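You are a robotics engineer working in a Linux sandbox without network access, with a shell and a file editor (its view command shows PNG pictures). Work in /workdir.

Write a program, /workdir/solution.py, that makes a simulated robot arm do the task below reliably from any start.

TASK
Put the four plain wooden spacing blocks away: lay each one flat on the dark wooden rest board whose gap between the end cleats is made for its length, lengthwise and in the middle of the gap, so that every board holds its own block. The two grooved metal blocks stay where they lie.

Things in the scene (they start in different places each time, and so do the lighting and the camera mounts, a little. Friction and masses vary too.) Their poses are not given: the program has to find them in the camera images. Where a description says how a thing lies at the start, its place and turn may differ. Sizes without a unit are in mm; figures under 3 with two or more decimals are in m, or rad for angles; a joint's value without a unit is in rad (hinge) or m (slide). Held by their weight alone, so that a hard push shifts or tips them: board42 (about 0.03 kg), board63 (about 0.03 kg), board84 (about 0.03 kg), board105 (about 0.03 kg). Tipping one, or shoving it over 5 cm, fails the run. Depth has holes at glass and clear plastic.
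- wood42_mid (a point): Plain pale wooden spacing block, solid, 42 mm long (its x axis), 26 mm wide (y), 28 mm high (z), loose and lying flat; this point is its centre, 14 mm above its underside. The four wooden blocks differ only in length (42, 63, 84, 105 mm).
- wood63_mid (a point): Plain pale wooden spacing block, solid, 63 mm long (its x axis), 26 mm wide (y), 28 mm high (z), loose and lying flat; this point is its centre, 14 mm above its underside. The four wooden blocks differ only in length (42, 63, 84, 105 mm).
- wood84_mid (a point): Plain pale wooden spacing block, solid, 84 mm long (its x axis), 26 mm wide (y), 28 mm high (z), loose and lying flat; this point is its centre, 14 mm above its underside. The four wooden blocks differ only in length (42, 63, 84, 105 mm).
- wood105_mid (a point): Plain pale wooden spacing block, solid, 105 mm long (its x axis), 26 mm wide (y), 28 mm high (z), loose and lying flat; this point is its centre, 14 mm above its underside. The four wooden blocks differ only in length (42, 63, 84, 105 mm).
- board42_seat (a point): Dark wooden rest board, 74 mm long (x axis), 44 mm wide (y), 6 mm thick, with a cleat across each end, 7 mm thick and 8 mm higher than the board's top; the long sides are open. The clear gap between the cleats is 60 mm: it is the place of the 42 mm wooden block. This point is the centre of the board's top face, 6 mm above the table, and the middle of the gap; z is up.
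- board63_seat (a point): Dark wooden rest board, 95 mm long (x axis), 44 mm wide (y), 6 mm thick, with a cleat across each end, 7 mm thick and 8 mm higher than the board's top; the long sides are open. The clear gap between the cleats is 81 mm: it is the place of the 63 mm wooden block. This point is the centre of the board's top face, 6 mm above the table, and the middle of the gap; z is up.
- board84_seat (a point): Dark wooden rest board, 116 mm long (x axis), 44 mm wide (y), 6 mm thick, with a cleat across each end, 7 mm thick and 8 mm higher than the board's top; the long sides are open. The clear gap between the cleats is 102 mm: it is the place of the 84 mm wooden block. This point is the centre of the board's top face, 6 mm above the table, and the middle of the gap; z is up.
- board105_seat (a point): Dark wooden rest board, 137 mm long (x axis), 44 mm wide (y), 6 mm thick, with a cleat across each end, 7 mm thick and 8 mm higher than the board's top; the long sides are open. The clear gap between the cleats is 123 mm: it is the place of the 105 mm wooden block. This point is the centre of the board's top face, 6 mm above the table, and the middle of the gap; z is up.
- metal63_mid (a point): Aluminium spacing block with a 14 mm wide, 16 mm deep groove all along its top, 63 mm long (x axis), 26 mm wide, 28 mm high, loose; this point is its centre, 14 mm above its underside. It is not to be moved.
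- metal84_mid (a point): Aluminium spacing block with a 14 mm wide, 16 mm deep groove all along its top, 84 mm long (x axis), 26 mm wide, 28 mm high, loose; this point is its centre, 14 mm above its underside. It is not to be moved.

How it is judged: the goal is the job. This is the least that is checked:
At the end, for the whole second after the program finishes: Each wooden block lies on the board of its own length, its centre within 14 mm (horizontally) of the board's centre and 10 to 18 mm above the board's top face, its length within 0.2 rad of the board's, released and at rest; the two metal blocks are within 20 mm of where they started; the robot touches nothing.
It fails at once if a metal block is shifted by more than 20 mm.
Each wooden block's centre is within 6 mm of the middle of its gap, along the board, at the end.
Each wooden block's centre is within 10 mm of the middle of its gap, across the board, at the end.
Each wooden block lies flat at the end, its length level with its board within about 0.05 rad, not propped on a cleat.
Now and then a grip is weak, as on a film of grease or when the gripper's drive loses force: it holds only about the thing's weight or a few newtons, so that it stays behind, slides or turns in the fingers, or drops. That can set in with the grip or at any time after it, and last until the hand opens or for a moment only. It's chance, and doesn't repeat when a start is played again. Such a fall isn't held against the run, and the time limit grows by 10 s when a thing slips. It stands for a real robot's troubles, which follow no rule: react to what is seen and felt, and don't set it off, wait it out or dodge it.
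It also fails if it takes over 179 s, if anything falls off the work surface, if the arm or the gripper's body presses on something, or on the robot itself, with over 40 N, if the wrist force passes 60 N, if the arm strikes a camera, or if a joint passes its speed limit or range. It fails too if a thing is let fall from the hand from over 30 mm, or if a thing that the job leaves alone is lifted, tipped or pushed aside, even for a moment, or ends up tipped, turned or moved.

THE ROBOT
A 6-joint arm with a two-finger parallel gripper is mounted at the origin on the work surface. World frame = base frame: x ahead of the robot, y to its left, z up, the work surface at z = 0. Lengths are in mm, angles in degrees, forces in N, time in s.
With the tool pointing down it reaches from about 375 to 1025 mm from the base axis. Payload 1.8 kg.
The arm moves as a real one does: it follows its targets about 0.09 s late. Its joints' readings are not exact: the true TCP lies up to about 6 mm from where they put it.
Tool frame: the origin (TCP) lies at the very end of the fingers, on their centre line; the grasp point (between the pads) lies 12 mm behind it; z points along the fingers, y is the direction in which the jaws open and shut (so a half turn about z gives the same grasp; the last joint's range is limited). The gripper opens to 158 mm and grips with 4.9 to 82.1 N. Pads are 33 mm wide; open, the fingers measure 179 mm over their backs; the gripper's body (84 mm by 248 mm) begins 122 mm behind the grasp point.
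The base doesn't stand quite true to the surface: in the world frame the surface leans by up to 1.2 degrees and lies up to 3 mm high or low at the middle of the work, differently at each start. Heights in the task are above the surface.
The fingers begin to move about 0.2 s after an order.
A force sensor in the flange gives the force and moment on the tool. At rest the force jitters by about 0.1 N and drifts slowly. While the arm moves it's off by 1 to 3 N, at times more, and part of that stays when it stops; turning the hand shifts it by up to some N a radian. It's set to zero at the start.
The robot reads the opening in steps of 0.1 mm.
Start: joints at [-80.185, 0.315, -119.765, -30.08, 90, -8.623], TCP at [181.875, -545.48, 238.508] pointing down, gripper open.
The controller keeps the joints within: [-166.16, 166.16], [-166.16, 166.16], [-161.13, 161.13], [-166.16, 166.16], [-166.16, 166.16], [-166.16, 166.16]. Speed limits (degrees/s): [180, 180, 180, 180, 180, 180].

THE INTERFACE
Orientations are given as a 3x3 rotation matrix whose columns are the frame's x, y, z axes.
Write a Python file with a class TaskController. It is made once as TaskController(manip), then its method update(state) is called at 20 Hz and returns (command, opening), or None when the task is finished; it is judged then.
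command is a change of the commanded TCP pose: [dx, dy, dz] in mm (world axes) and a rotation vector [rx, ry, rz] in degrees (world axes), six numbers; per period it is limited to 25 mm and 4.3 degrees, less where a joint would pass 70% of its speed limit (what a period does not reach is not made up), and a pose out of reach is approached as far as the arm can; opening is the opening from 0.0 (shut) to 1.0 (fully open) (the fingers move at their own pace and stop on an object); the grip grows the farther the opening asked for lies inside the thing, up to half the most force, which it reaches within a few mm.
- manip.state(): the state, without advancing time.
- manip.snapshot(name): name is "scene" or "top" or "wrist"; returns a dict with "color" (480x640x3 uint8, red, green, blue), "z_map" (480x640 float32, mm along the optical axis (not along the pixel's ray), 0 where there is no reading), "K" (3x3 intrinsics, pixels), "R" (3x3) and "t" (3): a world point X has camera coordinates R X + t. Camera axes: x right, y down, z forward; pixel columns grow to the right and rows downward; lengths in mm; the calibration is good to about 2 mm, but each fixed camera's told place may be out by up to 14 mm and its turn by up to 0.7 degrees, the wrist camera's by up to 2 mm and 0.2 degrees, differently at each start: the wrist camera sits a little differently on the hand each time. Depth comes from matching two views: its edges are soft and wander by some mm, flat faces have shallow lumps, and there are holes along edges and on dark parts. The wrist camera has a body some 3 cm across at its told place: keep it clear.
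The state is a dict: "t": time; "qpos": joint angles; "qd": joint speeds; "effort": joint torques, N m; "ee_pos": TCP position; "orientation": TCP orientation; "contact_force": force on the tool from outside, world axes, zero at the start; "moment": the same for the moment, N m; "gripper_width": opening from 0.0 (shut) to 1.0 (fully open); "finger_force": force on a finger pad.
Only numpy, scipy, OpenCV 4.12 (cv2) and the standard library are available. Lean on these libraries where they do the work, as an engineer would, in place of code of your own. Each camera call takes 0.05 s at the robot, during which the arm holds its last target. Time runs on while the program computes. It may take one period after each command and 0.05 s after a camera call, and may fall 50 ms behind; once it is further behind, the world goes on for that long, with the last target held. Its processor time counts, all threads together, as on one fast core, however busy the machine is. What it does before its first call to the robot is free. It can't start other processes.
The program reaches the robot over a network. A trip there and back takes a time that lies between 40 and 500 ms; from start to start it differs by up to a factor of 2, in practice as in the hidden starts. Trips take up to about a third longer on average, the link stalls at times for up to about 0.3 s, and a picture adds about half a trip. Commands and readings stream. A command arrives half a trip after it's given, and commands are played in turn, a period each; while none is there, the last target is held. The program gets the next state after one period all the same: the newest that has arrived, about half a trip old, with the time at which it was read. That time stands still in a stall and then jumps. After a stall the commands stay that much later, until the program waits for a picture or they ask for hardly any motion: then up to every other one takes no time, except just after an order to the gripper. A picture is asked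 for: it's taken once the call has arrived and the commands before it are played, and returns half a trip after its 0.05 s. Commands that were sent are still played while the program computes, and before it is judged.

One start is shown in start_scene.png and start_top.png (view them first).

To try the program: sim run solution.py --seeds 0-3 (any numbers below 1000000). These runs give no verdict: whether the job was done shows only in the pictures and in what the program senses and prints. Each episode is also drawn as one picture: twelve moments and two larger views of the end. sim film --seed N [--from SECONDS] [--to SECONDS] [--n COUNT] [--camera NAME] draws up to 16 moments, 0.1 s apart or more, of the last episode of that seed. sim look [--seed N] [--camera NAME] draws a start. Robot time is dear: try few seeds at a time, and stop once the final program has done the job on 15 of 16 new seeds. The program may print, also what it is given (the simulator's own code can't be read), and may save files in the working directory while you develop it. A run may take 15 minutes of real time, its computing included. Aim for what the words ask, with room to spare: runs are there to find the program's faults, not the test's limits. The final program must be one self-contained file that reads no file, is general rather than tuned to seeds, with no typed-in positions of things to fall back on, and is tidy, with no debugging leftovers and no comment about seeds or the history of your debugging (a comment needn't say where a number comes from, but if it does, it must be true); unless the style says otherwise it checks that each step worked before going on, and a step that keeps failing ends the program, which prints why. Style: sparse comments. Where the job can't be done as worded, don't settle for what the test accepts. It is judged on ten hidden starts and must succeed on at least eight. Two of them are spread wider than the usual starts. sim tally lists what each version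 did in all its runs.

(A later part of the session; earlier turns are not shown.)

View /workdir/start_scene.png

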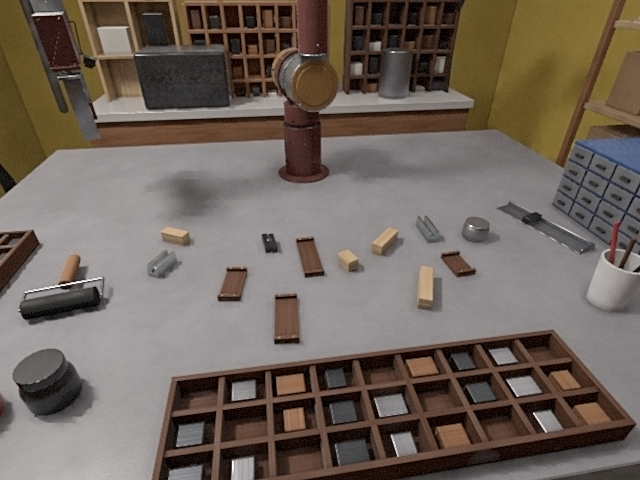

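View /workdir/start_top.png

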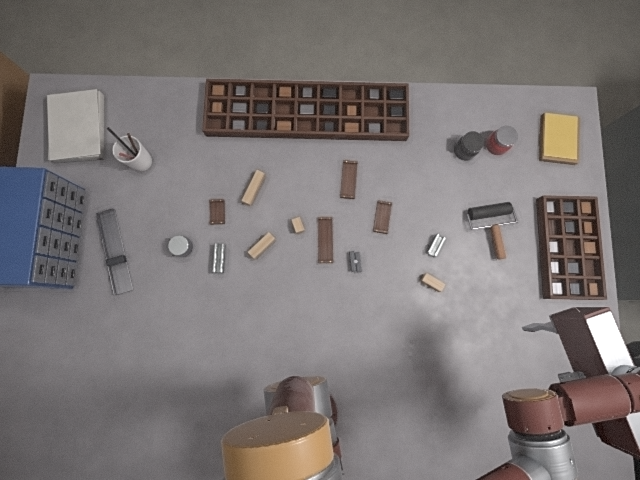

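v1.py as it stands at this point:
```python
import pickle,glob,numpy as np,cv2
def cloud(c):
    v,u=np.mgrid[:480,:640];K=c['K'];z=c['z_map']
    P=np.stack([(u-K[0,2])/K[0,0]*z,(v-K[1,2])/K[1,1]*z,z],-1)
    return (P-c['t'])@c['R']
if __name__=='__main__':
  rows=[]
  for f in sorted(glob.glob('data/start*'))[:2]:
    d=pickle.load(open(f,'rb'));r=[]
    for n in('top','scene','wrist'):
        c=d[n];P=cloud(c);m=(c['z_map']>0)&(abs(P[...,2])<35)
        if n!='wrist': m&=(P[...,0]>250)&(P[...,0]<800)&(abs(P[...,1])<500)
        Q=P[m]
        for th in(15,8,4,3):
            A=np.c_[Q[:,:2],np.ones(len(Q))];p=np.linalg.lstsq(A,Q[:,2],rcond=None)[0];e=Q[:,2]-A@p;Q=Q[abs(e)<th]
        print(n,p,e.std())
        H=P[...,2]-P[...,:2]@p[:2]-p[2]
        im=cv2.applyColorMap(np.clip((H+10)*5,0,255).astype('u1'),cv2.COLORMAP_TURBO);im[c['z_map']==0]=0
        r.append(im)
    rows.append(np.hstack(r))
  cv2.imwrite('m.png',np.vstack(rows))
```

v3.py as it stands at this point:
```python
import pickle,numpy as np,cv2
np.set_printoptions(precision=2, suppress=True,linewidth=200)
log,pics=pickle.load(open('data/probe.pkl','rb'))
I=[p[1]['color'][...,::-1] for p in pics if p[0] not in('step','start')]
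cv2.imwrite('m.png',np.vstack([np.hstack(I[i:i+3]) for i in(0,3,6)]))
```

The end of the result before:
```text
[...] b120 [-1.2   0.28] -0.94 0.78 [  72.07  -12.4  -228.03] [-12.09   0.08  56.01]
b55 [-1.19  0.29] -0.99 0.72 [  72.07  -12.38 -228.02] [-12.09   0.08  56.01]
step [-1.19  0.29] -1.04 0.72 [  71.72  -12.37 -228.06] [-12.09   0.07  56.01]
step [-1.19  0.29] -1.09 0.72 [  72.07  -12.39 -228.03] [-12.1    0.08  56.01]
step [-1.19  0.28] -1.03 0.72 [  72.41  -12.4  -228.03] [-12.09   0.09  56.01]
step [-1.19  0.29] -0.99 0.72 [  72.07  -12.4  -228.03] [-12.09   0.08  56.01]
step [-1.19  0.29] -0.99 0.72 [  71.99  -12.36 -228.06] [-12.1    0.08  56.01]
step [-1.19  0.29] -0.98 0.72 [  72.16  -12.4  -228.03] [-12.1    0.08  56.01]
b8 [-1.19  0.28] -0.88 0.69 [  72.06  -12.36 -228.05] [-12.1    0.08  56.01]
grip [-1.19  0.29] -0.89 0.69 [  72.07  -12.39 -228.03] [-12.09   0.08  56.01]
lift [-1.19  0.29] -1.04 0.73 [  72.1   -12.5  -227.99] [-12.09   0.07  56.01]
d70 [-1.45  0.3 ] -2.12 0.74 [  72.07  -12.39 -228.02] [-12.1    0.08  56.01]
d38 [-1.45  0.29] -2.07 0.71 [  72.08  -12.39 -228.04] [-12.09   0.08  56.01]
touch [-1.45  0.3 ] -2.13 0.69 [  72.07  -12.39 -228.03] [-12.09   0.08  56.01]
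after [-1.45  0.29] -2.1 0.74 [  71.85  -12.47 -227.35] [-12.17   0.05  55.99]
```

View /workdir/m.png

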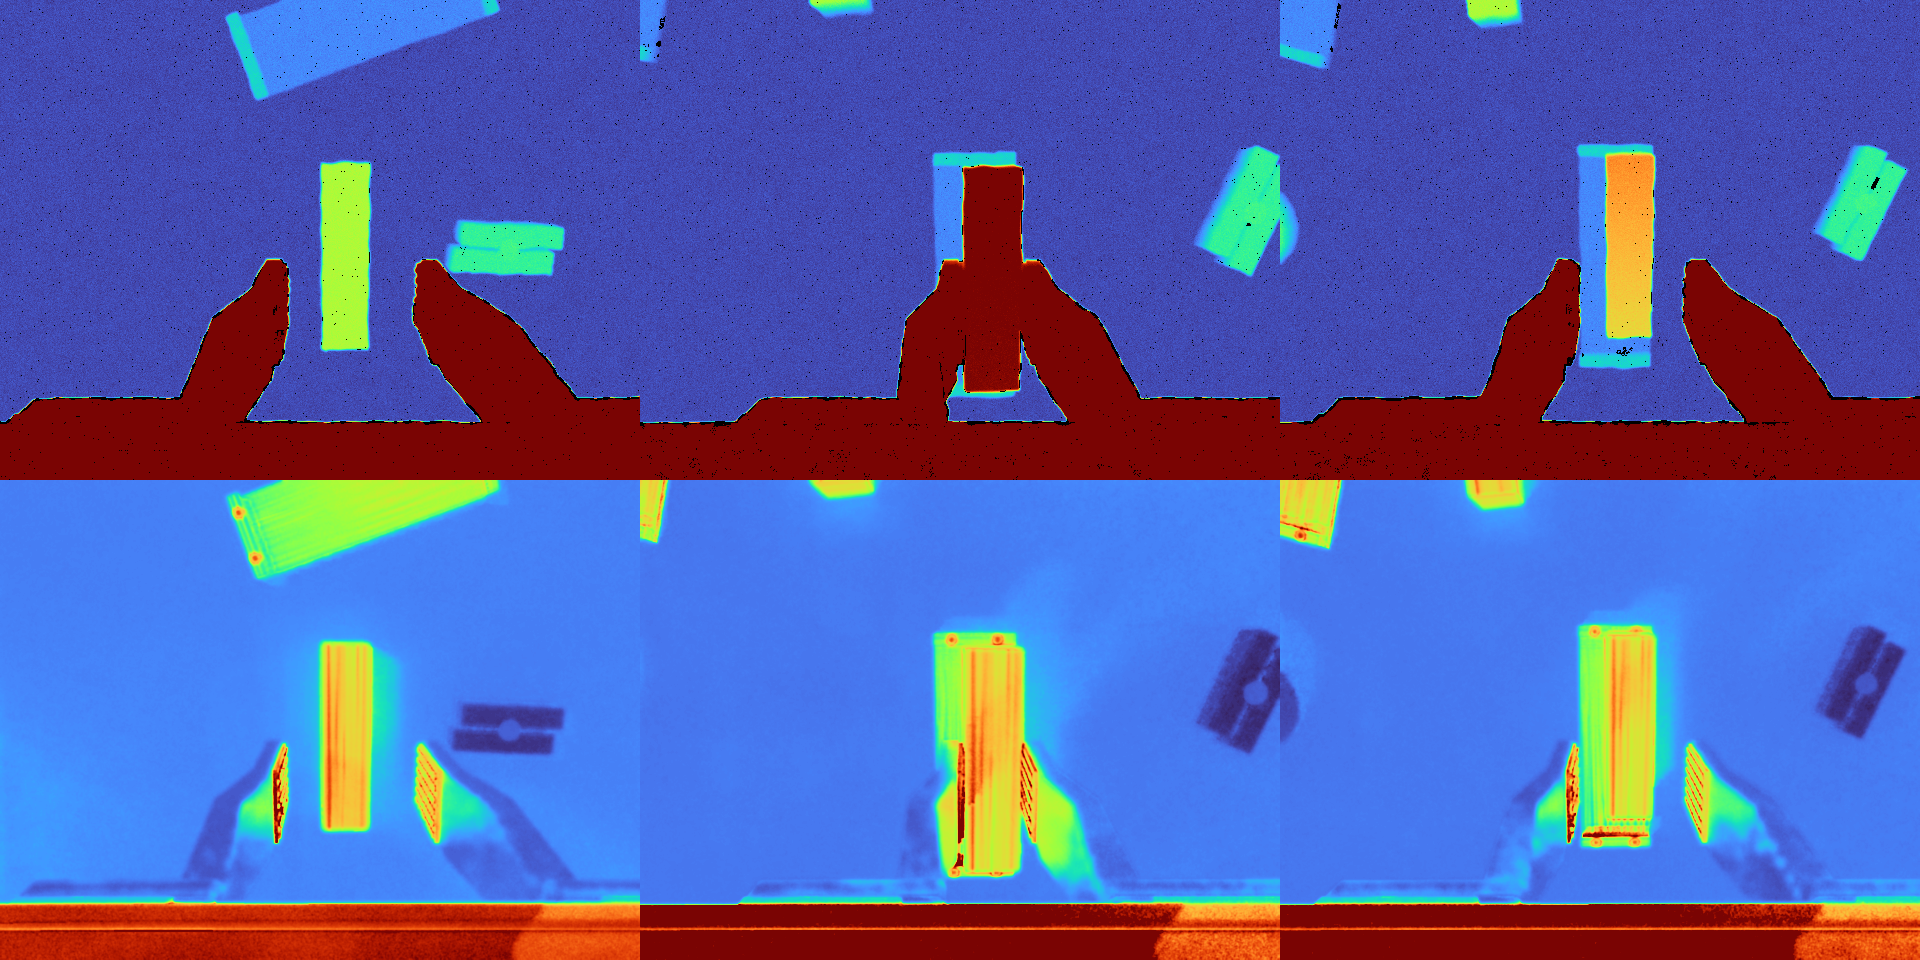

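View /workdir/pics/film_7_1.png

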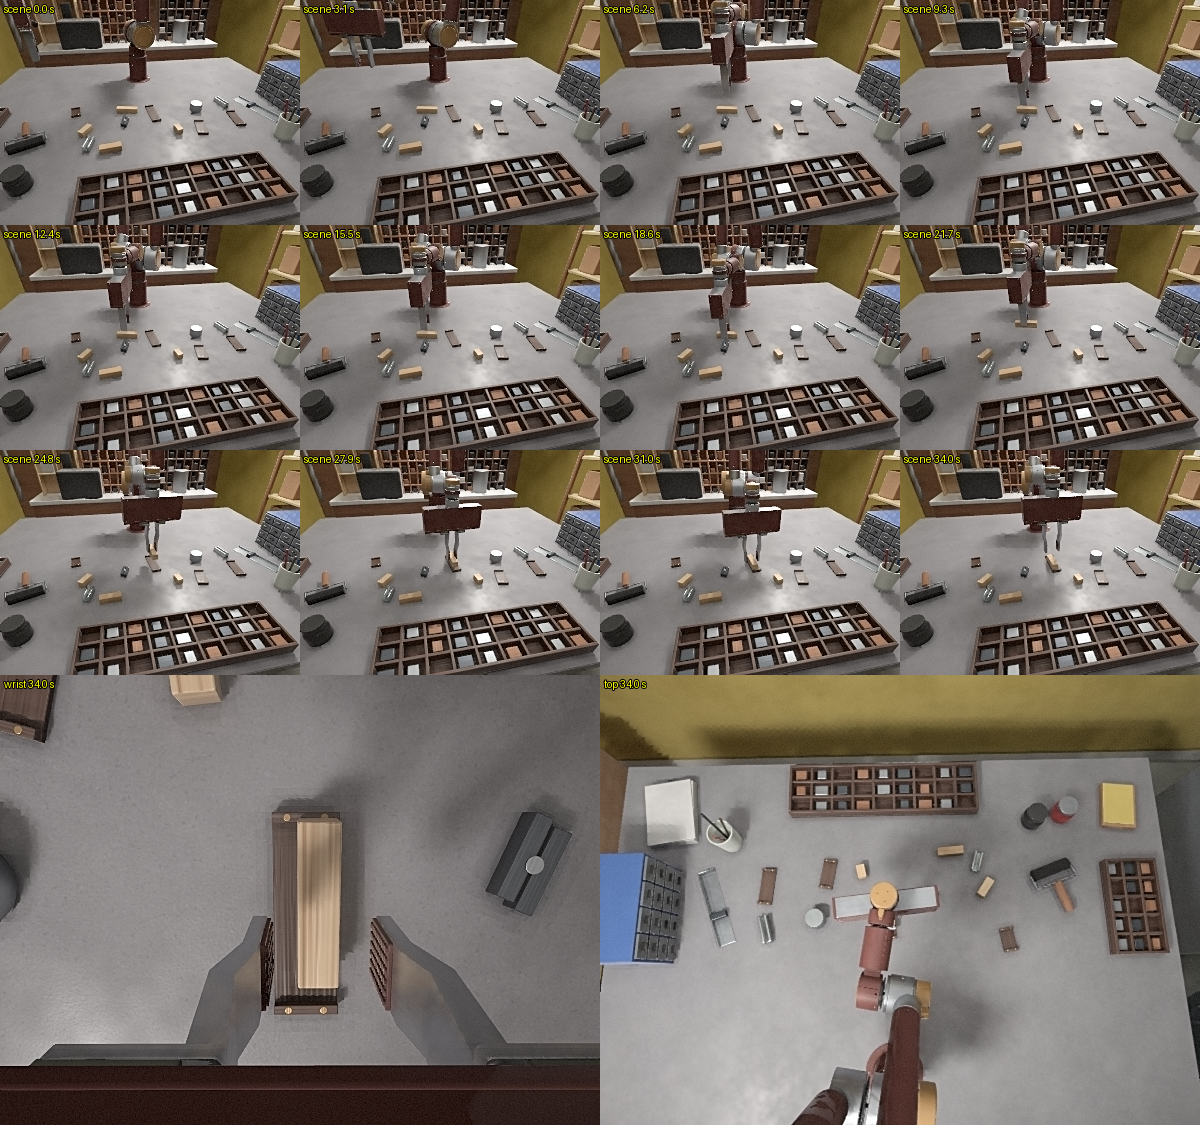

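```bash
cd /workdir; cat > solution.py <<'E'
"""Lay four wooden spacing blocks on the rest boards made for their lengths.

The fixed cameras only tell where to look; the wrist camera does the measuring.
Poses are 4x4 matrices in mm. The hand frame is the tool frame turned over (z up).
A block's frame is at the centre of its top face, a board's at the middle of its gap.
"""
import cv2
import numpy as np
from scipy.optimize import least_squares
from scipy.spatial import cKDTree
from scipy.spatial.transform import Rotation

LENGTHS = (42, 63, 84, 105)
BLOCK_W, BLOCK_H = 26.0, 28.0
BOARD_W, BOARD_H, CLEAT_T, CLEAT_H, END_PLAY = 44.0, 6.0, 7.0, 14.0, 9.0

PERIOD = 0.05
STROKE, PAD_HALF, FINGER_T = 158.0, 16.5, 10.5
BODY_RADIUS, BODY_ABOVE_TIP = 131.0, 134.0
REACH = (385.0, 1000.0)
TURN_OVER = np.diag([1.0, -1.0, -1.0])

OPEN, RELEASE, SQUEEZE = 48.0, 40.0, 15.0
GRASP_DEPTH = 21.0
LOOK_BACK, LOOK_HEIGHT, SEARCH_HEIGHT = 60.0, 85.0, 190.0
CLEARANCE = 25.0
MAX_LEAN = np.radians(25)
ATTEMPTS = 5


class StepFailed(Exception):
    """A step went wrong and can be tried again."""


class Dropped(StepFailed):
    """The block left the fingers."""


class GiveUp(Exception):
    """The job cannot go on."""


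# ---------------------------------------------------------------- geometry

def frame(position=(0, 0, 0), rotation=np.eye(3)):
    pose = np.eye(4)
    pose[:3, :3], pose[:3, 3] = rotation, position
    return pose


def turn(axis, angle):
    return frame(rotation=Rotation.from_euler(axis, angle).as_matrix())


def frame_on(position, normal, heading):
    z = normal / np.linalg.norm(normal)
    y = np.cross(z, heading)
    y /= np.linalg.norm(y)
    return frame(position, np.column_stack([np.cross(y, z), y, z]))


def raised(pose, height):
    return frame((0, 0, height)) @ pose


def local(pose, points):
    return (points - pose[:3, 3]) @ pose[:3, :3]


def relative(base, pose):
    return np.linalg.solve(base, pose)


def distance(a, b):
    return np.linalg.norm(a[:3, 3] - b[:3, 3])


def yaw_of(pose):
    return np.arctan2(pose[1, 0], pose[0, 0])


def pitch_of(pose):
    return np.arctan2(pose[0, 2], pose[2, 2])


def facing_out(pose):
    """The pose or its half turn, whichever keeps the last joint well in range."""
    bearing = np.arctan2(pose[1, 3], pose[0, 3])
    return pose if np.cos(yaw_of(pose) - bearing / 2) >= 0 else pose @ turn("z", np.pi)


def rectangle(xy):
    """Centre, length, width and direction of the smallest rectangle round the points."""
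    centre, (a, b), angle = cv2.minAreaRect(xy.astype(np.float32))
    return np.array(centre), max(a, b), min(a, b), np.radians(angle if a >= b else angle + 90)


def plane_through(points, up):
    centre = points.mean(axis=0)
    normal = np.linalg.eigh(np.cov(points.T))[1][:, 0]
    return centre, normal if normal @ up > 0 else -normal


def disc(radius):
    return cv2.getStructuringElement(cv2.MORPH_ELLIPSE, (2 * radius + 1, 2 * radius + 1))


def morph(mask, operation, radius):
    return cv2.morphologyEx(mask.astype(np.uint8), operation, disc(radius)) > 0


def blobs(mask, least, most=np.inf):
    count, labels, stats, _ = cv2.connectedComponentsWithStats(mask.astype(np.uint8))
    return (labels == i for i in range(1, count) if least <= stats[i, cv2.CC_STAT_AREA] <= most)


# -------------------------------------------------------------- perception

class View:
    """A picture as world points, heights above the table and colours relative to the table's."""

    def __init__(self, shot):
        self.camera = np.linalg.inv(frame(shot["t"], shot["R"]))
        depth = shot["z_map"].astype(np.float32)
        depth = np.where(depth > 0, depth, cv2.medianBlur(depth, 5))
        depth = cv2.medianBlur(depth, 5)
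        self.valid = depth > 0
        k = shot["K"]
        v, u = np.indices(depth.shape)
        points = np.dstack([(u - k[0, 2]) / k[0, 0] * depth, (v - k[1, 2]) / k[1, 1] * depth, depth])
        self.points = cv2.transform(points, self.camera[:3])

        self.origin, self.up = self.fit_table()
        self.height = np.where(self.valid, self.points @ self.up - self.origin @ self.up, 0)

        colour = cv2.GaussianBlur(shot["color"].astype(np.float32), (0, 0), 0.6)
        table = (self.valid & (abs(self.height) < 3))[::4, ::4]
        colour /= np.median(colour[::4, ::4][table], axis=0)
        red, blue = colour[..., 0], colour[..., 2]
        self.warmth = (red - blue) / (red + blue + 0.05)
        self.brightness = colour[..., 1]

    def fit_table(self):
        points = self.points[::5, ::5][self.valid[::5, ::5]]
        points = points[(abs(points[:, 2]) < 45) & (np.hypot(*points[:, :2].T) < REACH[1])]
        if len(points) < 200:
            raise GiveUp("the camera does not show the table")
        origin, up = np.median(points, axis=0), np.array([0, 0, 1.0])
        for band in (14, 8, 4, 3, 2.5):
            origin, up = plane_through(points[abs((points - origin) @ up) < band], up)
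        return origin, up

    def on_table(self, xy, yaw, height=0.0):
        z = self.origin[2] + (height - (xy - self.origin[:2]) @ self.up[:2]) / self.up[2]
        return frame_on((*xy, z), self.up, (np.cos(yaw), np.sin(yaw), 0))

    def height_of(self, pose):
        return (pose[:3, 3] - self.origin) @ self.up


def wooden_patches(view):
    """Rows of x, y, yaw, length, width, height, brightness for the wood-coloured things."""
    rows = []
    for threshold in (0.09, 0.05):
        mask = (view.warmth > threshold) & view.valid & (view.height > 1) & (view.height < 120)
        for blob in blobs(mask, 40, 3000):
            heights, points = view.height[blob], view.points[blob]
            height = np.percentile(heights, 70)
            xy, length, width, yaw = rectangle(points[heights > height - 8, :2])
            if height > 3 and REACH[0] - 60 < np.linalg.norm(xy) < REACH[1]:
                rows.append((*xy, yaw, length, width, height, np.median(view.brightness[blob])))
    return np.array(rows).reshape(-1, 7)


def likely_places(patches, kind, length):
    """(xy, yaw) of the few patches most like the wanted thing, best first."""
    if kind == "block":
        misfit = abs(patches[:, 3:6] - (length, BLOCK_W + 1, BLOCK_H - 1)) @ (1, 1, 2)
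        misfit += 40 * np.maximum(0, 1.05 - patches[:, 6])
    else:
        size = (length + 2 * (END_PLAY + CLEAT_T), BOARD_W, BOARD_H + 1)
        misfit = abs(patches[:, 3:6] - size) @ (1, 1, 4)
    places = []
    for row in patches[np.argsort(misfit)]:
        if all(np.linalg.norm(row[:2] - xy) > 50 for xy, _ in places):
            places.append((row[:2], row[2]))
    return places[:3]


def flat_faces(view, mask, up, steepest):
    """Yield (pose, length, width) of the flat rectangular faces within the mask."""
    rng = np.random.default_rng(0)
    for blob in blobs(mask, 500):
        points = view.points[blob]
        rest = points[::len(points) // 1200 + 1]
        for _ in range(3):
            if len(rest) < 100:
                break
            a, b, c = rest[rng.integers(len(rest), size=(3, 100))]
            normals = np.cross(b - a, c - a)
            normals /= np.linalg.norm(normals, axis=1, keepdims=True) + 1e-9
            close = abs(rest @ normals.T - (a * normals).sum(axis=1)) < 1.0
            votes = close.sum(axis=0) * (abs(normals @ up) > np.cos(steepest))
            if votes.max() < 80:
                break
            centre, normal = plane_through(rest[close[:, votes.argmax()]], up)
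            rest = rest[abs((rest - centre) @ normal) > 2.5]

            level = np.zeros_like(blob)
            level[blob] = abs((points - centre) @ normal) < 2.5
            level = morph(level, cv2.MORPH_CLOSE, 2) & blob
            # Eroding first parts faces that touch at a corner.
            for core in blobs(morph(level, cv2.MORPH_ERODE, 7), 60):
                face = view.points[morph(core, cv2.MORPH_DILATE, 10) & level]
                flat = abs((face - centre) @ normal) < 1.2
                if flat.mean() < 0.7:
                    continue
                plane = frame_on(*plane_through(face[flat], up), view.camera[:3, 0])
                xy, length, width, yaw = rectangle(local(plane, face)[:, :2])
                yield plane @ frame((*xy, 0)) @ turn("z", yaw), length, width


def find_block(view, hand, length, near):
    """The loose block of this length closest to a point. A block on end has x pointing up."""
    mask = (view.warmth > 0.06) & (view.height > CLEAT_H + 3) & (view.height < view.height_of(hand) - 5)
    found = []
    for pose, long, wide in flat_faces(view, morph(mask, cv2.MORPH_CLOSE, 2) & view.valid, view.up, 0.9):
        if abs(wide - BLOCK_W - 1) > 5:
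            continue
        if abs(long - length) < 7:
            found.append(facing_out(pose))
        elif abs(long - BLOCK_H) < 5 and -3 < view.height_of(pose) - length < BOARD_H + 3:
            found.append(facing_out(pose) @ frame((long / 2, 0, -length / 2)) @ turn("y", np.pi / 2))
    return min(found, key=lambda pose: np.linalg.norm(pose[:2, 3] - near), default=None)


def find_held_block(view, hand, length):
    """The block in the hand frame. The pads leave it free only to slide and pitch."""
    x, y, z = cv2.split(cv2.transform(view.points, np.linalg.inv(hand)[:3]))
    between = (abs(y) < BLOCK_W / 2 + 3) & (np.hypot(x, z) < length + 10)
    mask = between & (view.warmth > 0.06) & (view.height > CLEAT_H + 3)
    for pose, long, wide in flat_faces(view, mask, hand[:3, 2], 1.45):
        held = relative(hand, pose)
        if abs(long - length) < 7 and wide > BLOCK_W - 8:
            return frame(held[:3, 3]) @ turn("y", pitch_of(held))
    return None


def find_board(view, length, near, yaw, cleats_needed):
    """Fit the board's shape to the heights round a guess; parts of it may be hidden."""
    half_gap = length / 2 + END_PLAY
    height = view.height.astype(np.float32)
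    usable = cv2.morphologyEx(height, cv2.MORPH_GRADIENT, disc(1)) < 2.5
    usable &= view.valid & ~morph(height > CLEAT_H + 4, cv2.MORPH_DILATE, 3)
    xy, height = view.points[::2, ::2, :2][usable[::2, ::2]], height[::2, ::2][usable[::2, ::2]]
    levels = np.array([0, BOARD_H, CLEAT_H])
    level = abs(height[:, None] - levels).argmin(axis=1)

    def outside(pose, xy, level):
        """Signed distance of table, deck and cleat points from the outline, deck and cleats."""
        dx, dy = xy[:, 0] - pose[0], xy[:, 1] - pose[1]
        along = abs(dx * np.cos(pose[2]) + dy * np.sin(pose[2]))
        across = abs(dy * np.cos(pose[2]) - dx * np.sin(pose[2]))
        middle = np.array([0, 0, half_gap + CLEAT_T / 2])[level]
        half = np.array([half_gap + CLEAT_T, half_gap, CLEAT_T / 2])[level]
        return np.maximum(abs(along - middle) - half, across - BOARD_W / 2)

    pose = np.array([*near, yaw])
    keep = (abs(height - levels[level]) < 2.2) & (outside(pose, xy, 0) < 40)
    xy, level = xy[keep], level[keep]
    if (level > 0).sum() < 40:
        return None
    trials = pose[:, None] + np.mgrid[-32:33:4, -32:33:4, -0.15:0.16:0.15].reshape(3, -1)
    few = np.random.default_rng(0).permutation(len(xy))[:1200]
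    inside = outside(trials[..., None], xy[few], level[few]) < 0
    pose = trials[:, np.argmax(inside @ np.array([-1.0, 1.0, 2.0])[level[few]])]

    side = np.where(level == 0, -1, 1)
    for band in (8, 4):
        edge = abs(outside(pose, xy, level)) < band
        if edge.sum() < 50:
            return None
        pose = least_squares(lambda p, s, *data: np.maximum(0, s * outside(p, *data) + 1.5), pose,
                             args=(side[edge], xy[edge], level[edge]),
                             loss="soft_l1", x_scale=(1, 1, 0.02), ftol=1e-4).x

    board = view.on_table(pose[:2], pose[2], BOARD_H)
    within = outside(pose, xy, 0) < 0
    agrees = side * outside(pose, xy, level) < 1.5
    ends = (xy[within & agrees & (level == 2)] - pose[:2]) @ board[:2, 0]
    cleats = int((ends > 0).sum() > 20) + int((ends < 0).sum() > 20)
    if cleats < cleats_needed or agrees[within].mean() < 0.93:
        return None
    return facing_out(board)


def seating_fault(block, board):
    """What is wrong with the way a block lies on its board, or None."""
    if block is None:
        return "it is not on its board"
    pose = relative(board, block)
    along, across, top = pose[:3, 3]
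    if abs(along) > 3 or abs(across) > 4:
        return f"it lies {along:.1f} mm along and {across:.1f} mm across from the middle of its gap"
    if abs(pose[1, 0]) > 0.08:
        return "it lies askew"
    if abs(pose[2, 0]) > 0.04 or not BLOCK_W - 2.5 < top < BLOCK_H + 2.5:
        return "it does not lie flat"
    return None


# ---------------------------------------------------------------- planning

def plan_grasp(view, hand, block, length):
    """Hand pose, opening and approach height for a central, deep grasp with room for the fingers."""
    seen = (view.valid & (view.height < view.height_of(hand) - 5))[::2, ::2]
    seen &= ~morph(view.height > view.height_of(hand) - 5, cv2.MORPH_DILATE, 6)[::2, ::2]
    points = view.points[::2, ::2][seen]
    x, y, z = local(block, points).T
    own = (abs(x) < length / 2 + 4) & (abs(y) < BLOCK_W / 2 + 4.5) & (z < 4)
    points = points[~own & (np.hypot(x, y) < 130)]

    if abs(block[2, 0]) > 0.9:
        end = block @ frame((-length / 2, 0, -BLOCK_H / 2)) @ turn("y", -np.pi / 2)
        options = [(0, end @ frame((0, 0, -GRASP_DEPTH)) @ turn("y", MAX_LEAN))]
    else:
        pitch = -np.arcsin(block[2, 0])
        upright = turn("y", np.clip(pitch, -MAX_LEAN, MAX_LEAN) - pitch)
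        if block[:3, 2] @ view.up > np.cos(0.04):
            block = frame_on(block[:3, 3], view.up, block[:3, 0])
        options = [(abs(shift) / 8 + (GRASP_DEPTH - depth) / 2, block @ frame((shift, 0, -depth)) @ upright)
                   for shift in np.linspace(-1, 1, 11) * (length / 2 - 2)
                   for depth in (GRASP_DEPTH, 16, 11)]

    plans = []
    for cost, grasp in options:
        x, y, z = local(grasp, points).T
        room = abs(y[(abs(x) < PAD_HALF + 4) & (z > -3)]).min(initial=np.inf)
        opening = min(OPEN, 2 * (room - FINGER_T - 3))
        if opening >= BLOCK_H + 5:
            plans.append((cost + (OPEN - opening) / 4, grasp, opening))
    if not plans:
        raise StepFailed("there is no room for the fingers beside it")
    _, grasp, opening = min(plans, key=lambda plan: plan[0])
    tallest = np.percentile(points[:, 2], 99.8)
    return grasp, opening, max(GRASP_DEPTH, tallest - grasp[2, 3]) + 15


def plan_setdown(board, held, length, thickness):
    """The hand pose that seats the held block.

    A block pitched further than the hand can lean is stood on its lower end's edge,
    from where it tips into place.
    """
    pitch = pitch_of(held)
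    left_over = pitch - np.clip(pitch, -MAX_LEAN, MAX_LEAN)
    edge = np.copysign(length / 2, pitch)
    block = board @ frame((edge, 0, -0.4)) @ turn("y", left_over) @ frame((-edge, 0, thickness))
    hand = block @ np.linalg.inv(held)
    tips = relative(board, hand)
    return raised(hand, max(0, 1.5 - tips[2, 3] + PAD_HALF * abs(tips[2, 0])))


def plan_route(start, goal, things, radius):
    """Sideways bow of a path that stays in reach and passes over few things,
    and the height of what it must still clear."""
    a, b = start[:2, 3], goal[:2, 3]
    span = np.linalg.norm(b - a)
    s = np.linspace(0, 1, int(span / 20) + 3)[:, None]
    routes = []
    for share in np.linspace(-0.4, 0.4, 17):
        bow = share * np.array([a[1] - b[1], b[0] - a[0]])
        path = a + s * (b - a) + 4 * s * (1 - s) * bow
        gap = cKDTree(path).query(things[:, :2], distance_upper_bound=BODY_RADIUS + 40)[0]
        under_fingers = things[gap < radius + 30, 2].max(initial=0)
        under_body = things[np.isfinite(gap), 2].max(initial=0) - BODY_ABOVE_TIP
        height = max(under_fingers, under_body)
        reach = np.linalg.norm(path, axis=1)
        beyond = max(0, REACH[0] - reach.min(), reach.max() - REACH[1])
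        cost = np.linalg.norm(np.diff(path, axis=0), axis=1).sum()
        routes.append((cost + 4 * (gap < radius + 10).sum() + 2 * height + 500 * beyond, bow, height))
    return min(routes, key=lambda route: route[0])[1:]


def standing_things(view):
    """Rows of x, y, height: one for each occupied 10 mm square of the table."""
    steady = cv2.morphologyEx(view.height.astype(np.float32), cv2.MORPH_GRADIENT, disc(1)) < 25
    arm = np.zeros_like(steady)
    for blob in blobs(morph(view.height > 60, cv2.MORPH_DILATE, 4), 100):
        if view.height[blob].max() > 400:
            arm |= blob
    mask = morph(view.height > 5, cv2.MORPH_OPEN, 1) & steady & ~arm
    rows = np.column_stack([np.round(view.points[mask][:, :2], -1), view.height[mask]])
    rows = rows[np.argsort(-rows[:, 2])]
    return rows[np.unique(rows[:, 0] + 1j * rows[:, 1], return_index=True)[1]]


# ----------------------------------------------------------------- control

class TaskController:
    """Steps are generators that yield one command per period."""

    def __init__(self, manip):
        self.manip = manip
        self.state = manip.state()
        self.home = self.target = self.hand()
        self.opening = OPEN
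        self.mount = None
        self.view = self.view_hand = None
        self.patches = self.things = None
        self.boards = {}
        self.lost_at = None
        self.steps = self.run()

    def update(self, state):
        self.state = state
        try:
            return next(self.steps), self.opening / STROKE
        except StopIteration:
            print("Done: all four blocks were seen seated on their boards.")
        except (GiveUp, StepFailed) as reason:
            print(f"Stopped: {reason}.")
        return None

    def hand(self):
        return frame(self.state["ee_pos"], np.asarray(self.state["orientation"]) @ TURN_OVER)

    def width(self):
        return self.state["gripper_width"] * STROKE

    def check_hold(self):
        if self.opening == SQUEEZE and self.width() < BLOCK_W - 5:
            self.lost_at = self.hand()
            raise Dropped("it slipped from the fingers")

    def wait_for(self, condition, seconds):
        end = self.state["t"] + seconds
        while not condition():
            if self.state["t"] > end:
                return False
            yield np.zeros(6)
        return True

    def move(self, goal, speed, bow=(0, 0), force_limit=None):
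        """Move smoothly to the goal. Returns False if stopped by an upward force."""
        start = self.target
        shift = goal[:3, 3] - start[:3, 3]
        first, last = Rotation.from_matrix([start[:3, :3], goal[:3, :3]]).as_euler("ZYX", degrees=True)
        length = np.hypot(np.linalg.norm(shift), 2 * np.linalg.norm(bow))
        angle = np.linalg.norm(last - first)
        swing = np.degrees(length / np.linalg.norm(start[:2, 3] + shift[:2] / 2 + bow))
        seconds = max(np.pi / 2 * max(length / speed, angle / 80, (angle + swing) / 110),
                      np.sqrt(length / 180), 0.2)
        force = self.state["contact_force"][2]
        for phase in np.linspace(0, np.pi, int(np.ceil(seconds / PERIOD)) + 1)[1:]:
            self.check_hold()
            if force_limit and self.state["contact_force"][2] - force > force_limit:
                return False
            s = (1 - np.cos(phase)) / 2
            rotation = Rotation.from_euler("ZYX", first + s * (last - first), degrees=True)
            position = start[:3, 3] + s * shift + 4 * s * (1 - s) * np.array([*bow, 0])
            before, self.target = self.target, frame(position, rotation.as_matrix())
            spin = rotation * Rotation.from_matrix(before[:3, :3]).inv()
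            yield np.concatenate([position - before[:3, 3], spin.as_rotvec(degrees=True)])
        return True

    def settle(self, tolerance):
        """Wait until the hand is at its target (True) or at rest elsewhere (False)."""
        for _ in range(8):
            before = self.hand()
            if (yield from self.wait_for(lambda: distance(self.hand(), self.target) < tolerance, 0.6)):
                return True
            if distance(before, self.hand()) < 0.3:
                break
        return False

    def arrive(self, tolerance):
        """Settle in free air. Commands are relative, so a lasting offset is made up here."""
        goal = self.target
        if not (yield from self.settle(tolerance)) and distance(self.hand(), goal) > 2.5:
            self.target = self.hand()
            yield from self.move(goal, 100)
            yield from self.settle(tolerance)

    def rise_to(self, height):
        climb = height - self.view.height_of(self.target)
        if climb > 3:
            yield from self.move(raised(self.target, climb), 250)

    def travel(self, goal, speed=450, radius=40.0, hang=0.0):
        """Cross the table to the goal, or to a point above it if things are in the way."""
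        bow, height = plan_route(self.target, goal, self.things, radius)
        height += CLEARANCE + hang
        yield from self.rise_to(height)
        yield from self.move(raised(goal, max(0, height - self.view.height_of(goal))), speed, bow)

    def open_to(self, opening):
        self.opening = opening
        if not (yield from self.wait_for(lambda: abs(self.width() - opening) < 3, 3)):
            raise GiveUp("the fingers do not open")

    def survey(self):
        scene, self.view = View(self.manip.snapshot("scene")), View(self.manip.snapshot("top"))
        self.patches = np.vstack([wooden_patches(self.view), wooden_patches(scene)])
        self.things = standing_things(self.view)

    def picture(self):
        shot = self.manip.snapshot("wrist")
        self.state = self.manip.state()
        self.view = View(shot)
        if self.mount is None:
            self.mount = relative(self.view.camera, self.hand())
        self.view_hand = self.view.camera @ self.mount

    def look_at(self, xy, yaw, height=LOOK_HEIGHT):
        pose = facing_out(self.view.on_table(xy, yaw, height)) @ frame((-LOOK_BACK, -6, 0))
        reach = np.linalg.norm(pose[:2, 3])
        pose[:2, 3] *= np.clip(reach, *REACH) / reach
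        yield from self.travel(pose)
        if self.mount is None:
            # The arm starts off its commanded pose; after one move it comes to rest on it.
            yield from self.settle(0)
            self.target = self.hand()
        yield from self.arrive(2.5)
        self.picture()

    def measure_board(self, length):
        known = self.boards.get(length)
        places = likely_places(self.patches, "board", length)
        if known is not None:
            places = [(known[:2, 3], yaw_of(known) + skew) for skew in (0, 0.4, -0.4)]
        for height in (LOOK_HEIGHT, LOOK_HEIGHT + 40):
            for xy, yaw in places:
                yield from self.look_at(xy, yaw, height)
                board = find_board(self.view, length, xy, yaw, 2 if known is None else 1)
                if board is not None:
                    self.boards[length] = board
                    return board
        raise GiveUp(f"the board for the {length} mm block was not found")

    def search_block(self, length, places, heights):
        for xy, yaw in places:
            for height in heights:
                yield from self.look_at(xy, yaw, height)
                block = find_block(self.view, self.view_hand, length, xy)
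                if block is not None:
                    return block
        return None

    def measure_block(self, length):
        heights = (LOOK_HEIGHT, SEARCH_HEIGHT)
        if self.lost_at is None:
            block = yield from self.search_block(length, likely_places(self.patches, "block", length), heights)
        else:
            block = yield from self.search_block(length, [(self.lost_at[:2, 3], yaw_of(self.lost_at))], heights)
        if block is None:
            yield from self.travel(self.home)
            yield from self.arrive(5)
            self.survey()
            block = yield from self.search_block(length, likely_places(self.patches, "block", length), heights)
        if block is None:
            raise GiveUp(f"the {length} mm block was not found")
        return block

    def measure_held(self, length, expected):
        self.picture()
        self.check_hold()
        held = find_held_block(self.view, self.view_hand, length)
        return expected if held is None else held

    def pick(self, length, block):
        """Grasp and lift the block. Returns its pose in the hand."""
        grasp, self.opening, approach = plan_grasp(self.view, self.view_hand, block, length)
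        yield from self.move(grasp @ frame((0, 0, approach / grasp[2, 2])), 250)
        yield from self.arrive(2.5)
        yield from self.open_to(self.opening)
        if not (yield from self.move(grasp, 70, force_limit=10)):
            raise StepFailed("the fingers met something on the way down")
        yield from self.settle(1.5)
        if distance(self.hand(), grasp) > 4:
            raise StepFailed("the hand did not reach the grasp")

        self.opening = SQUEEZE
        yield from self.wait_for(lambda: self.width() < BLOCK_W - 5 or
                                 (self.width() < BLOCK_H + 1.5 and self.state["finger_force"] > 10), 2)
        self.check_hold()
        if self.width() > BLOCK_H + 3:
            yield from self.open_to(max(RELEASE, self.width() + 6))
            raise StepFailed("the fingers did not close on its sides")

        x, y, _ = local(grasp, self.things).T
        self.things = self.things[(abs(x) > length / 2 + 20) | (abs(y) > BLOCK_W / 2 + 20)]
        yield from self.move(raised(grasp, max(approach, CLEARANCE + CLEAT_H)), 150)
        return self.measure_held(length, relative(grasp, block))

    def place(self, length, held):
        thickness = BLOCK_H if self.width() < (BLOCK_W + BLOCK_H) / 2 else BLOCK_W
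        board = self.boards[length]
        seat = plan_setdown(board, held, length, thickness)
        hang = thickness - held[2, 3] + length / 2 * abs(held[2, 0])
        yield from self.travel(raised(seat, CLEARANCE + CLEAT_H - BOARD_H), 320,
                               length / 2 + abs(held[0, 3]) + 5, hang)
        yield from self.arrive(2)

        for lowerings in range(4):
            held = self.measure_held(length, held)
            seen = find_board(self.view, length, board[:2, 3], yaw_of(board), 1)
            if seen is not None:
                board = seen
            seat = plan_setdown(board, held, length, thickness)
            miss = self.view_hand[:3, 3] - seat[:3, 3]
            aside = np.linalg.norm(miss[:2])
            if (aside < 2 and miss[2] < 1.5) or lowerings == 3:
                break
            if aside >= 2 or not lowerings:
                yield from self.move(raised(seat, CLEAT_H - BOARD_H + 3), 100, force_limit=8)
            yield from self.move(seat, 25, force_limit=5)
            yield from self.settle(0.8)
        if miss[2] > CLEARANCE:
            raise GiveUp(f"something keeps the {length} mm block from being lowered")
        self.lost_at = self.hand()
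        yield from self.open_to(RELEASE)
        yield from self.move(raised(self.target, BLOCK_H + 12), 150)

    def inspect(self, length):
        """Look at a board. Returns its block, if in view, and what is wrong, if anything."""
        board = yield from self.measure_board(length)
        block = find_block(self.view, self.view_hand, length, board[:2, 3])
        return block, seating_fault(block, board)

    def put_away(self, length):
        """Seat one block. Returns the places where it fell on the way."""
        falls = []
        self.lost_at = None
        block, fault = yield from self.inspect(length)
        for _ in range(ATTEMPTS):
            if not fault:
                break
            try:
                if block is None or distance(block, self.boards[length]) > 45:
                    block = yield from self.measure_block(length)
                held = yield from self.pick(length, block)
                yield from self.place(length, held)
                block, fault = yield from self.inspect(length)
            except StepFailed as failure:
                block, fault = None, str(failure)
                if isinstance(failure, Dropped):
                    falls.append(self.lost_at)
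                    self.opening = RELEASE
                yield from self.rise_to(LOOK_HEIGHT)
            if fault:
                print(f"The {length} mm block is not seated yet: {fault}.")
        if fault:
            raise GiveUp(f"the {length} mm block failed {ATTEMPTS} times; at the last try {fault}")
        board = self.boards[length]
        spine = board[:2, 3] + np.arange(-length / 2, length / 2, 4)[:, None] * board[:2, 0]
        self.things = np.vstack([self.things, np.insert(spine, 2, BOARD_H + BLOCK_H, axis=1)])
        return falls

    def run(self):
        self.survey()
        if len(self.patches) == 0:
            raise GiveUp("no wooden things are in view")

        def way_to_board(length):
            xy, _ = likely_places(self.patches, "board", length)[0]
            return np.linalg.norm(xy - self.target[:2, 3])

        waiting = set(LENGTHS)
        while waiting:
            length = min(waiting, key=way_to_board)
            falls = yield from self.put_away(length)
            # A falling block may have disturbed one that was already seated.
            waiting |= {other for other, board in self.boards.items()
                        if any(distance(fall, board) < 150 for fall in falls)}
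            waiting.remove(length)
E
cat > dbg_tail.py <<'E'

import pickle, time
np.set_printoptions(precision=2, suppress=True, linewidth=200)
_T=TaskController
def _p(p): return None if p is None else (p[:3,3].round(1).tolist(), round(np.degrees(yaw_of(p)).item(),1), round(np.degrees(np.arcsin(-p[2,0])).item(),1))
_sf=seating_fault
def seating_fault(b,d):
    r=_sf(b,d)
    if b is not None and distance(b,d)<60: print('   SEAT',_p(relative(d,b)),r)
    return r
def _wrap(f,always):
    def g(*a):
        t=time.process_time();r=f(*a)
        if VERB or r is None and always: print('  ',len(C.shots)-1,'t%.1f'%C.state['t'],f.__name__,_p(r),'%.0fms'%(1e3*(time.process_time()-t)),C.state['contact_force'],round(C.state['finger_force'],1))
        return r
    return g
find_board=_wrap(find_board,1);find_block=_wrap(find_block,0);find_held_block=_wrap(find_held_block,1)
class _M:
    def __init__(s,m,c): s.m=m;s.c=c
    def state(s): return s.m.state()
    def snapshot(s,n):
        r=s.m.snapshot(n);s.c.shots.append((n,r,s.m.state()));return r
class TaskController(_T):
    def __init__(s,m):
        global C
        C=s;s.shots=[];s.log=[];_T.__init__(s,_M(m,s))
    def update(s,st):
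        try: r=_T.update(s,st)
        except Exception:
            import traceback;print(traceback.format_exc());r=None
        s.log.append((st,s.target,s.opening))
        if r is None:
            n='data/run_%d.pkl'%(int(abs(s.shots[1][1]['t'][0])*1000)%100000);print(n,len(s.shots),'pics, t',st['t'])
            pickle.dump((s.log,s.shots),open(n,'wb'))
        return r
E
cat > off1.py <<'E'
import pickle,glob,time,numpy as np
from solution import *
np.set_printoptions(precision=1, suppress=True, linewidth=200)
def _p(p): return None if p is None else (p[:3,3].round(1).tolist(), round(np.degrees(yaw_of(p)).item(),1), round(np.degrees(np.arcsin(-p[2,0])).item(),1))
for f in sorted(glob.glob('data/start*')):
    d=pickle.load(open(f,'rb'));t=time.process_time();v=View(d['top']);P=np.vstack([wooden_patches(v),wooden_patches(View(d['scene']))]);T=standing_things(v);print(f,time.process_time()-t,len(T))
    for k in('block','board'): print(k,[likely_places(P,k,L)[0][0] for L in LENGTHS])
    tall=T[(T[:,2]>60)&(T[:,0]>150)&(T[:,0]<800)&(abs(T[:,1])<560)];print(len(tall),tall[:6].tolist())
    W=T[(T[:,0]>300)&(T[:,0]<720)&(abs(T[:,1])<450)];print(W[:,2].max())
log,pics=pickle.load(open('data/probe.pkl','rb'))
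for n,c,st in pics[1:]:
    t=time.process_time();v=View(c);t1=time.process_time();h=frame(st['ee_pos'],st['orientation']@TURN_OVER)
    print(n,_p(find_block(v,h,105,h[:2,3])),_p(find_held_block(v,h,105)),_p(find_board(v,105,np.array([452.,31]),.08,1)),round(t1-t,2),round(time.process_time()-t1,2))
E
python3 off1.py
```

```text
data/start_1921.pkl 0.1571273970000001 3641
block [array([600.6, 115.2]), array([ 541.4, -280.3]), array([ 665.6, -173. ]), array([408.9, -92.4])]
board [array([ 375.7, -346.2]), array([ 379.9, -368.4]), array([560.8, 416.7]), array([450.9,  31.9])]
86 [[670.0, 530.0, 84.2131836705535], [670.0, 540.0, 83.82490266105775], [680.0, 510.0, 88.55625340840771], [680.0, 520.0, 88.89326349530407], [680.0, 530.0, 86.77205447657873], [680.0, 540.0, 84.90021323719867]]
44.09761137206616
data/start_63170.pkl 0.12364252499999995 3523
block [array([ 568.9, -192. ]), array([ 421.1, -386.8]), array([545.5,  20.1]), array([683.4, 146.2])]
board [array([ 674.7, -227.4]), array([ 583.3, -396.3]), array([695.7, -97.3]), array([389.7, 449. ])]
73 [[700.0, 490.0, 83.08128728667799], [700.0, 500.0, 90.48952556712052], [700.0, 510.0, 93.94080484050666], [700.0, 520.0, 91.57998411141338], [700.0, 530.0, 79.01198064930416], [700.0, 540.0, 73.35453661710217]]
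44.583671044029394
data/start_76853.pkl 0.09827345900000006 3677
block [array([511.2,  19.1]), array([ 400.6, -441.4]), array([ 612.7, -198.8]), array([ 487.7, -377.9])]
board [array([523.1, -77.4]), array([543. , 145.7]), array([ 431.6, -264.9]), array([ 425.2, -256.6])]
87 [[680.0, 490.0, 87.28936990876223], [680.0, 500.0, 87.31809655244166], [680.0, 510.0, 84.40932619075441], [680.0, 520.0, 83.5248423662984], [690.0, 480.0, 87.01219252615664], [690.0, 490.0, 89.68115767801063]]
44.45588031659171
data/start_80857.pkl 0.10261597999999994 3602
block [array([604. , 198.5]), array([ 427.9, -126.1]), array([484.6, 357.2]), array([605.7, 381.4])]
board [array([ 615.1, -126.7]), array([624.6, -33.6]), array([ 415.6, -263.9]), array([ 639.2, -283. ])]
89 [[690.0, 490.0, 86.29395506833748], [690.0, 500.0, 91.58164084211883], [690.0, 510.0, 84.85925871059784], [690.0, 520.0, 80.58525124223249], [690.0, 530.0, 78.36402852848683], [700.0, 490.0, 92.77843359359467]]
29.874413191360034
data/start_86161.pkl 0.10232942999999994 3707
block [array([529.1, 171.4]), array([637. , 196.5]), array([444.5, 287.7]), array([ 413.6, -355.1])]
board [array([656.9, -25.8]), array([468.5, -94.8]), array([ 341.3, -288.2]), array([361. , 370.8])]
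93 [[680.0, 510.0, 82.64521664904265], [680.0, 520.0, 82.23050732407489], [690.0, 490.0, 87.22154335657282], [690.0, 500.0, 88.21934550330612], [690.0, 510.0, 113.22154762129236], [690.0, 520.0, 113.91898348292935]]
42.46713421102639
b120 ([415.8, -107.8, 26.8], 76.0, 0.1) ([-7.5, -4.5, -99.7], 0.0, 1.0) ([455.8, 15.6, 4.7], 5.4, 1.2) 0.04 0.11
b55 ([416.4, -108.0, 27.0], 75.9, 0.0) ([5.7, 2.3, -35.3], 0.0, 0.9) ([456.0, 15.5, 4.8], 5.6, 1.2) 0.05 0.15
step ([416.2, -107.8, 27.0], 75.7, 0.0) ([5.6, 4.0, -35.4], 0.0, 0.9) ([455.8, 15.5, 4.8], 5.6, 1.2) 0.04 0.19
step ([416.1, -108.2, 27.0], 75.9, 0.0) ([4.4, 5.0, -35.3], 0.0, 0.9) ([455.8, 15.5, 4.8], 5.7, 1.2) 0.06 0.16
step ([415.8, -107.9, 27.0], 76.0, 0.0) ([4.4, 3.6, -35.0], 0.0, 0.9) ([455.9, 15.5, 4.8], 5.6, 1.2) 0.06 0.16
step ([416.0, -108.1, 27.0], 76.5, 0.0) ([5.4, 2.6, -35.3], 0.0, 0.9) ([456.0, 15.4, 4.8], 5.5, 1.2) 0.06 0.16
step ([416.0, -108.0, 27.0], 76.6, 0.0) ([3.5, 2.4, -35.4], 0.0, 0.9) ([455.9, 15.5, 4.8], 5.5, 1.2) 0.06 0.16
step ([416.3, -108.4, 27.0], 76.1, 0.0) ([5.1, 2.0, -35.4], 0.0, 0.9) ([456.0, 15.4, 4.8], 5.5, 1.2) 0.06 0.16
b8 None ([5.9, 2.1, 12.1], 0.0, 0.9) ([455.8, 15.2, 4.9], 5.5, 1.2) 0.06 0.13
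grip None ([5.8, 1.0, 12.2], 0.0, 1.0) ([455.7, 15.3, 4.9], 5.5, 1.2) 0.05 0.14
lift None ([5.5, 0.8, 12.2], 0.0, 0.9) ([456.0, 15.5, 4.8], 5.6, 1.2) 0.05 0.15
d70 None ([5.3, 0.3, 12.2], 0.0, 0.9) ([454.5, 16.6, 4.1], 5.6, 1.4) 0.06 0.17
d38 None ([6.1, 0.8, 12.2], 0.0, 0.9) ([454.2, 16.7, 4.1], 5.8, 1.4) 0.05 0.14
touch None ([5.9, 0.9, 12.5], 0.0, -0.6) ([457.1, 16.5, 4.1], 5.6, 1.4) 0.06 0.13
after ([468.7, 10.1, 35.6], 5.3, -3.0) ([8.9, 0.4, -41.2], 0.0, -2.2) ([457.2, 16.8, 4.0], 5.5, 1.4) 0.06 0.17
```

```bash
cd /workdir; python3 - <<'E'
s=open('solution.py').read()
s=s.replace('''def wooden_patches(view):
    """Rows of x, y, yaw, length, width, height, brightness for the wood-coloured things."""
    rows = []
    for threshold in (0.09, 0.05):''','''def wooden_patches(view, doubt):
    """Rows of x, y, yaw, length, width, height, brightness, doubt for the wood-coloured things."""
    rows = []
    for threshold, penalty in ((0.09, doubt), (0.05, doubt + 4)):''')
s=s.replace("np.median(view.brightness[blob])))","np.median(view.brightness[blob]), penalty))")
s=s.replace("np.argsort(misfit)]","np.argsort(misfit + patches[:, 7])]")
s=s.replace("[wooden_patches(self.view), wooden_patches(scene)]","[wooden_patches(self.view, 0), wooden_patches(scene, 12)]")
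open('solution.py','w').write(s)
E
cat > go.sh <<'E'
#!/bin/bash
(cat solution.py; echo "VERB=${2:-0}"; cat dbg_tail.py $3) > dbg.py; sim run dbg.py --seeds $1
E
chmod +x go.sh; ./go.sh 1-2 1
```

```text
seed 1: ran (1.97 s, 0.09 s of it while the program computed)
  peaks (forces smoothed over 0.04 s; joint_speed as a share of its limit): {'wrist_N': 0.75, 'joint_speed': 0.0}
  printed:
    Traceback (most recent call last):
      File "/workdir/dbg.py", line 705, in update
        try: r=_T.update(s,st)
               ~~~~~~~~~^^^^^^
      File "/workdir/dbg.py", line 418, in update
        return next(self.steps), self.opening / STROKE
               ~~~~^^^^^^^^^^^^
      File "/workdir/dbg.py", line 661, in run
        self.survey()
        ~~~~~~~~~~~^^
      File "/workdir/dbg.py", line 504, in survey
        self.patches = np.vstack([wooden_patches(self.view, 0), wooden_patches(scene, 12)])
                                                                ~~~~~~~~~~~~~~^^^^^^^^^^^
      File "/workdir/dbg.py", line 172, in wooden_patches
        return np.array(rows).reshape(-1, 7)
               ~~~~~~~~~~~~~~~~~~~~~~^^^^^^^
    ValueError: cannot reshape array of size 376 into shape (7)
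    
    data/run_1921.pkl 2 pics, t 0.0
seed 2: ran (2.07 s, 0.06 s of it while the program computed)
  peaks (forces smoothed over 0.04 s; joint_speed as a share of its limit): {'wrist_N': 0.14, 'joint_speed': 0.0}
  printed:
    Traceback (most recent call last):
      File "/workdir/dbg.py", line 705, in update
        try: r=_T.update(s,st)
               ~~~~~~~~~^^^^^^
      File "/workdir/dbg.py", line 418, in update
        return next(self.steps), self.opening / STROKE
               ~~~~^^^^^^^^^^^^
      File "/workdir/dbg.py", line 661, in run
        self.survey()
        ~~~~~~~~~~~^^
      File "/workdir/dbg.py", line 504, in survey
        self.patches = np.vstack([wooden_patches(self.view, 0), wooden_patches(scene, 12)])
                                  ~~~~~~~~~~~~~~^^^^^^^^^^^^^^
      File "/workdir/dbg.py", line 172, in wooden_patches
        return np.array(rows).reshape(-1, 7)
               ~~~~~~~~~~~~~~~~~~~~~~^^^^^^^
    ValueError: cannot reshape array of size 176 into shape (7)
    
    data/run_36830.pkl 2 pics, t 0.0
2 run
```

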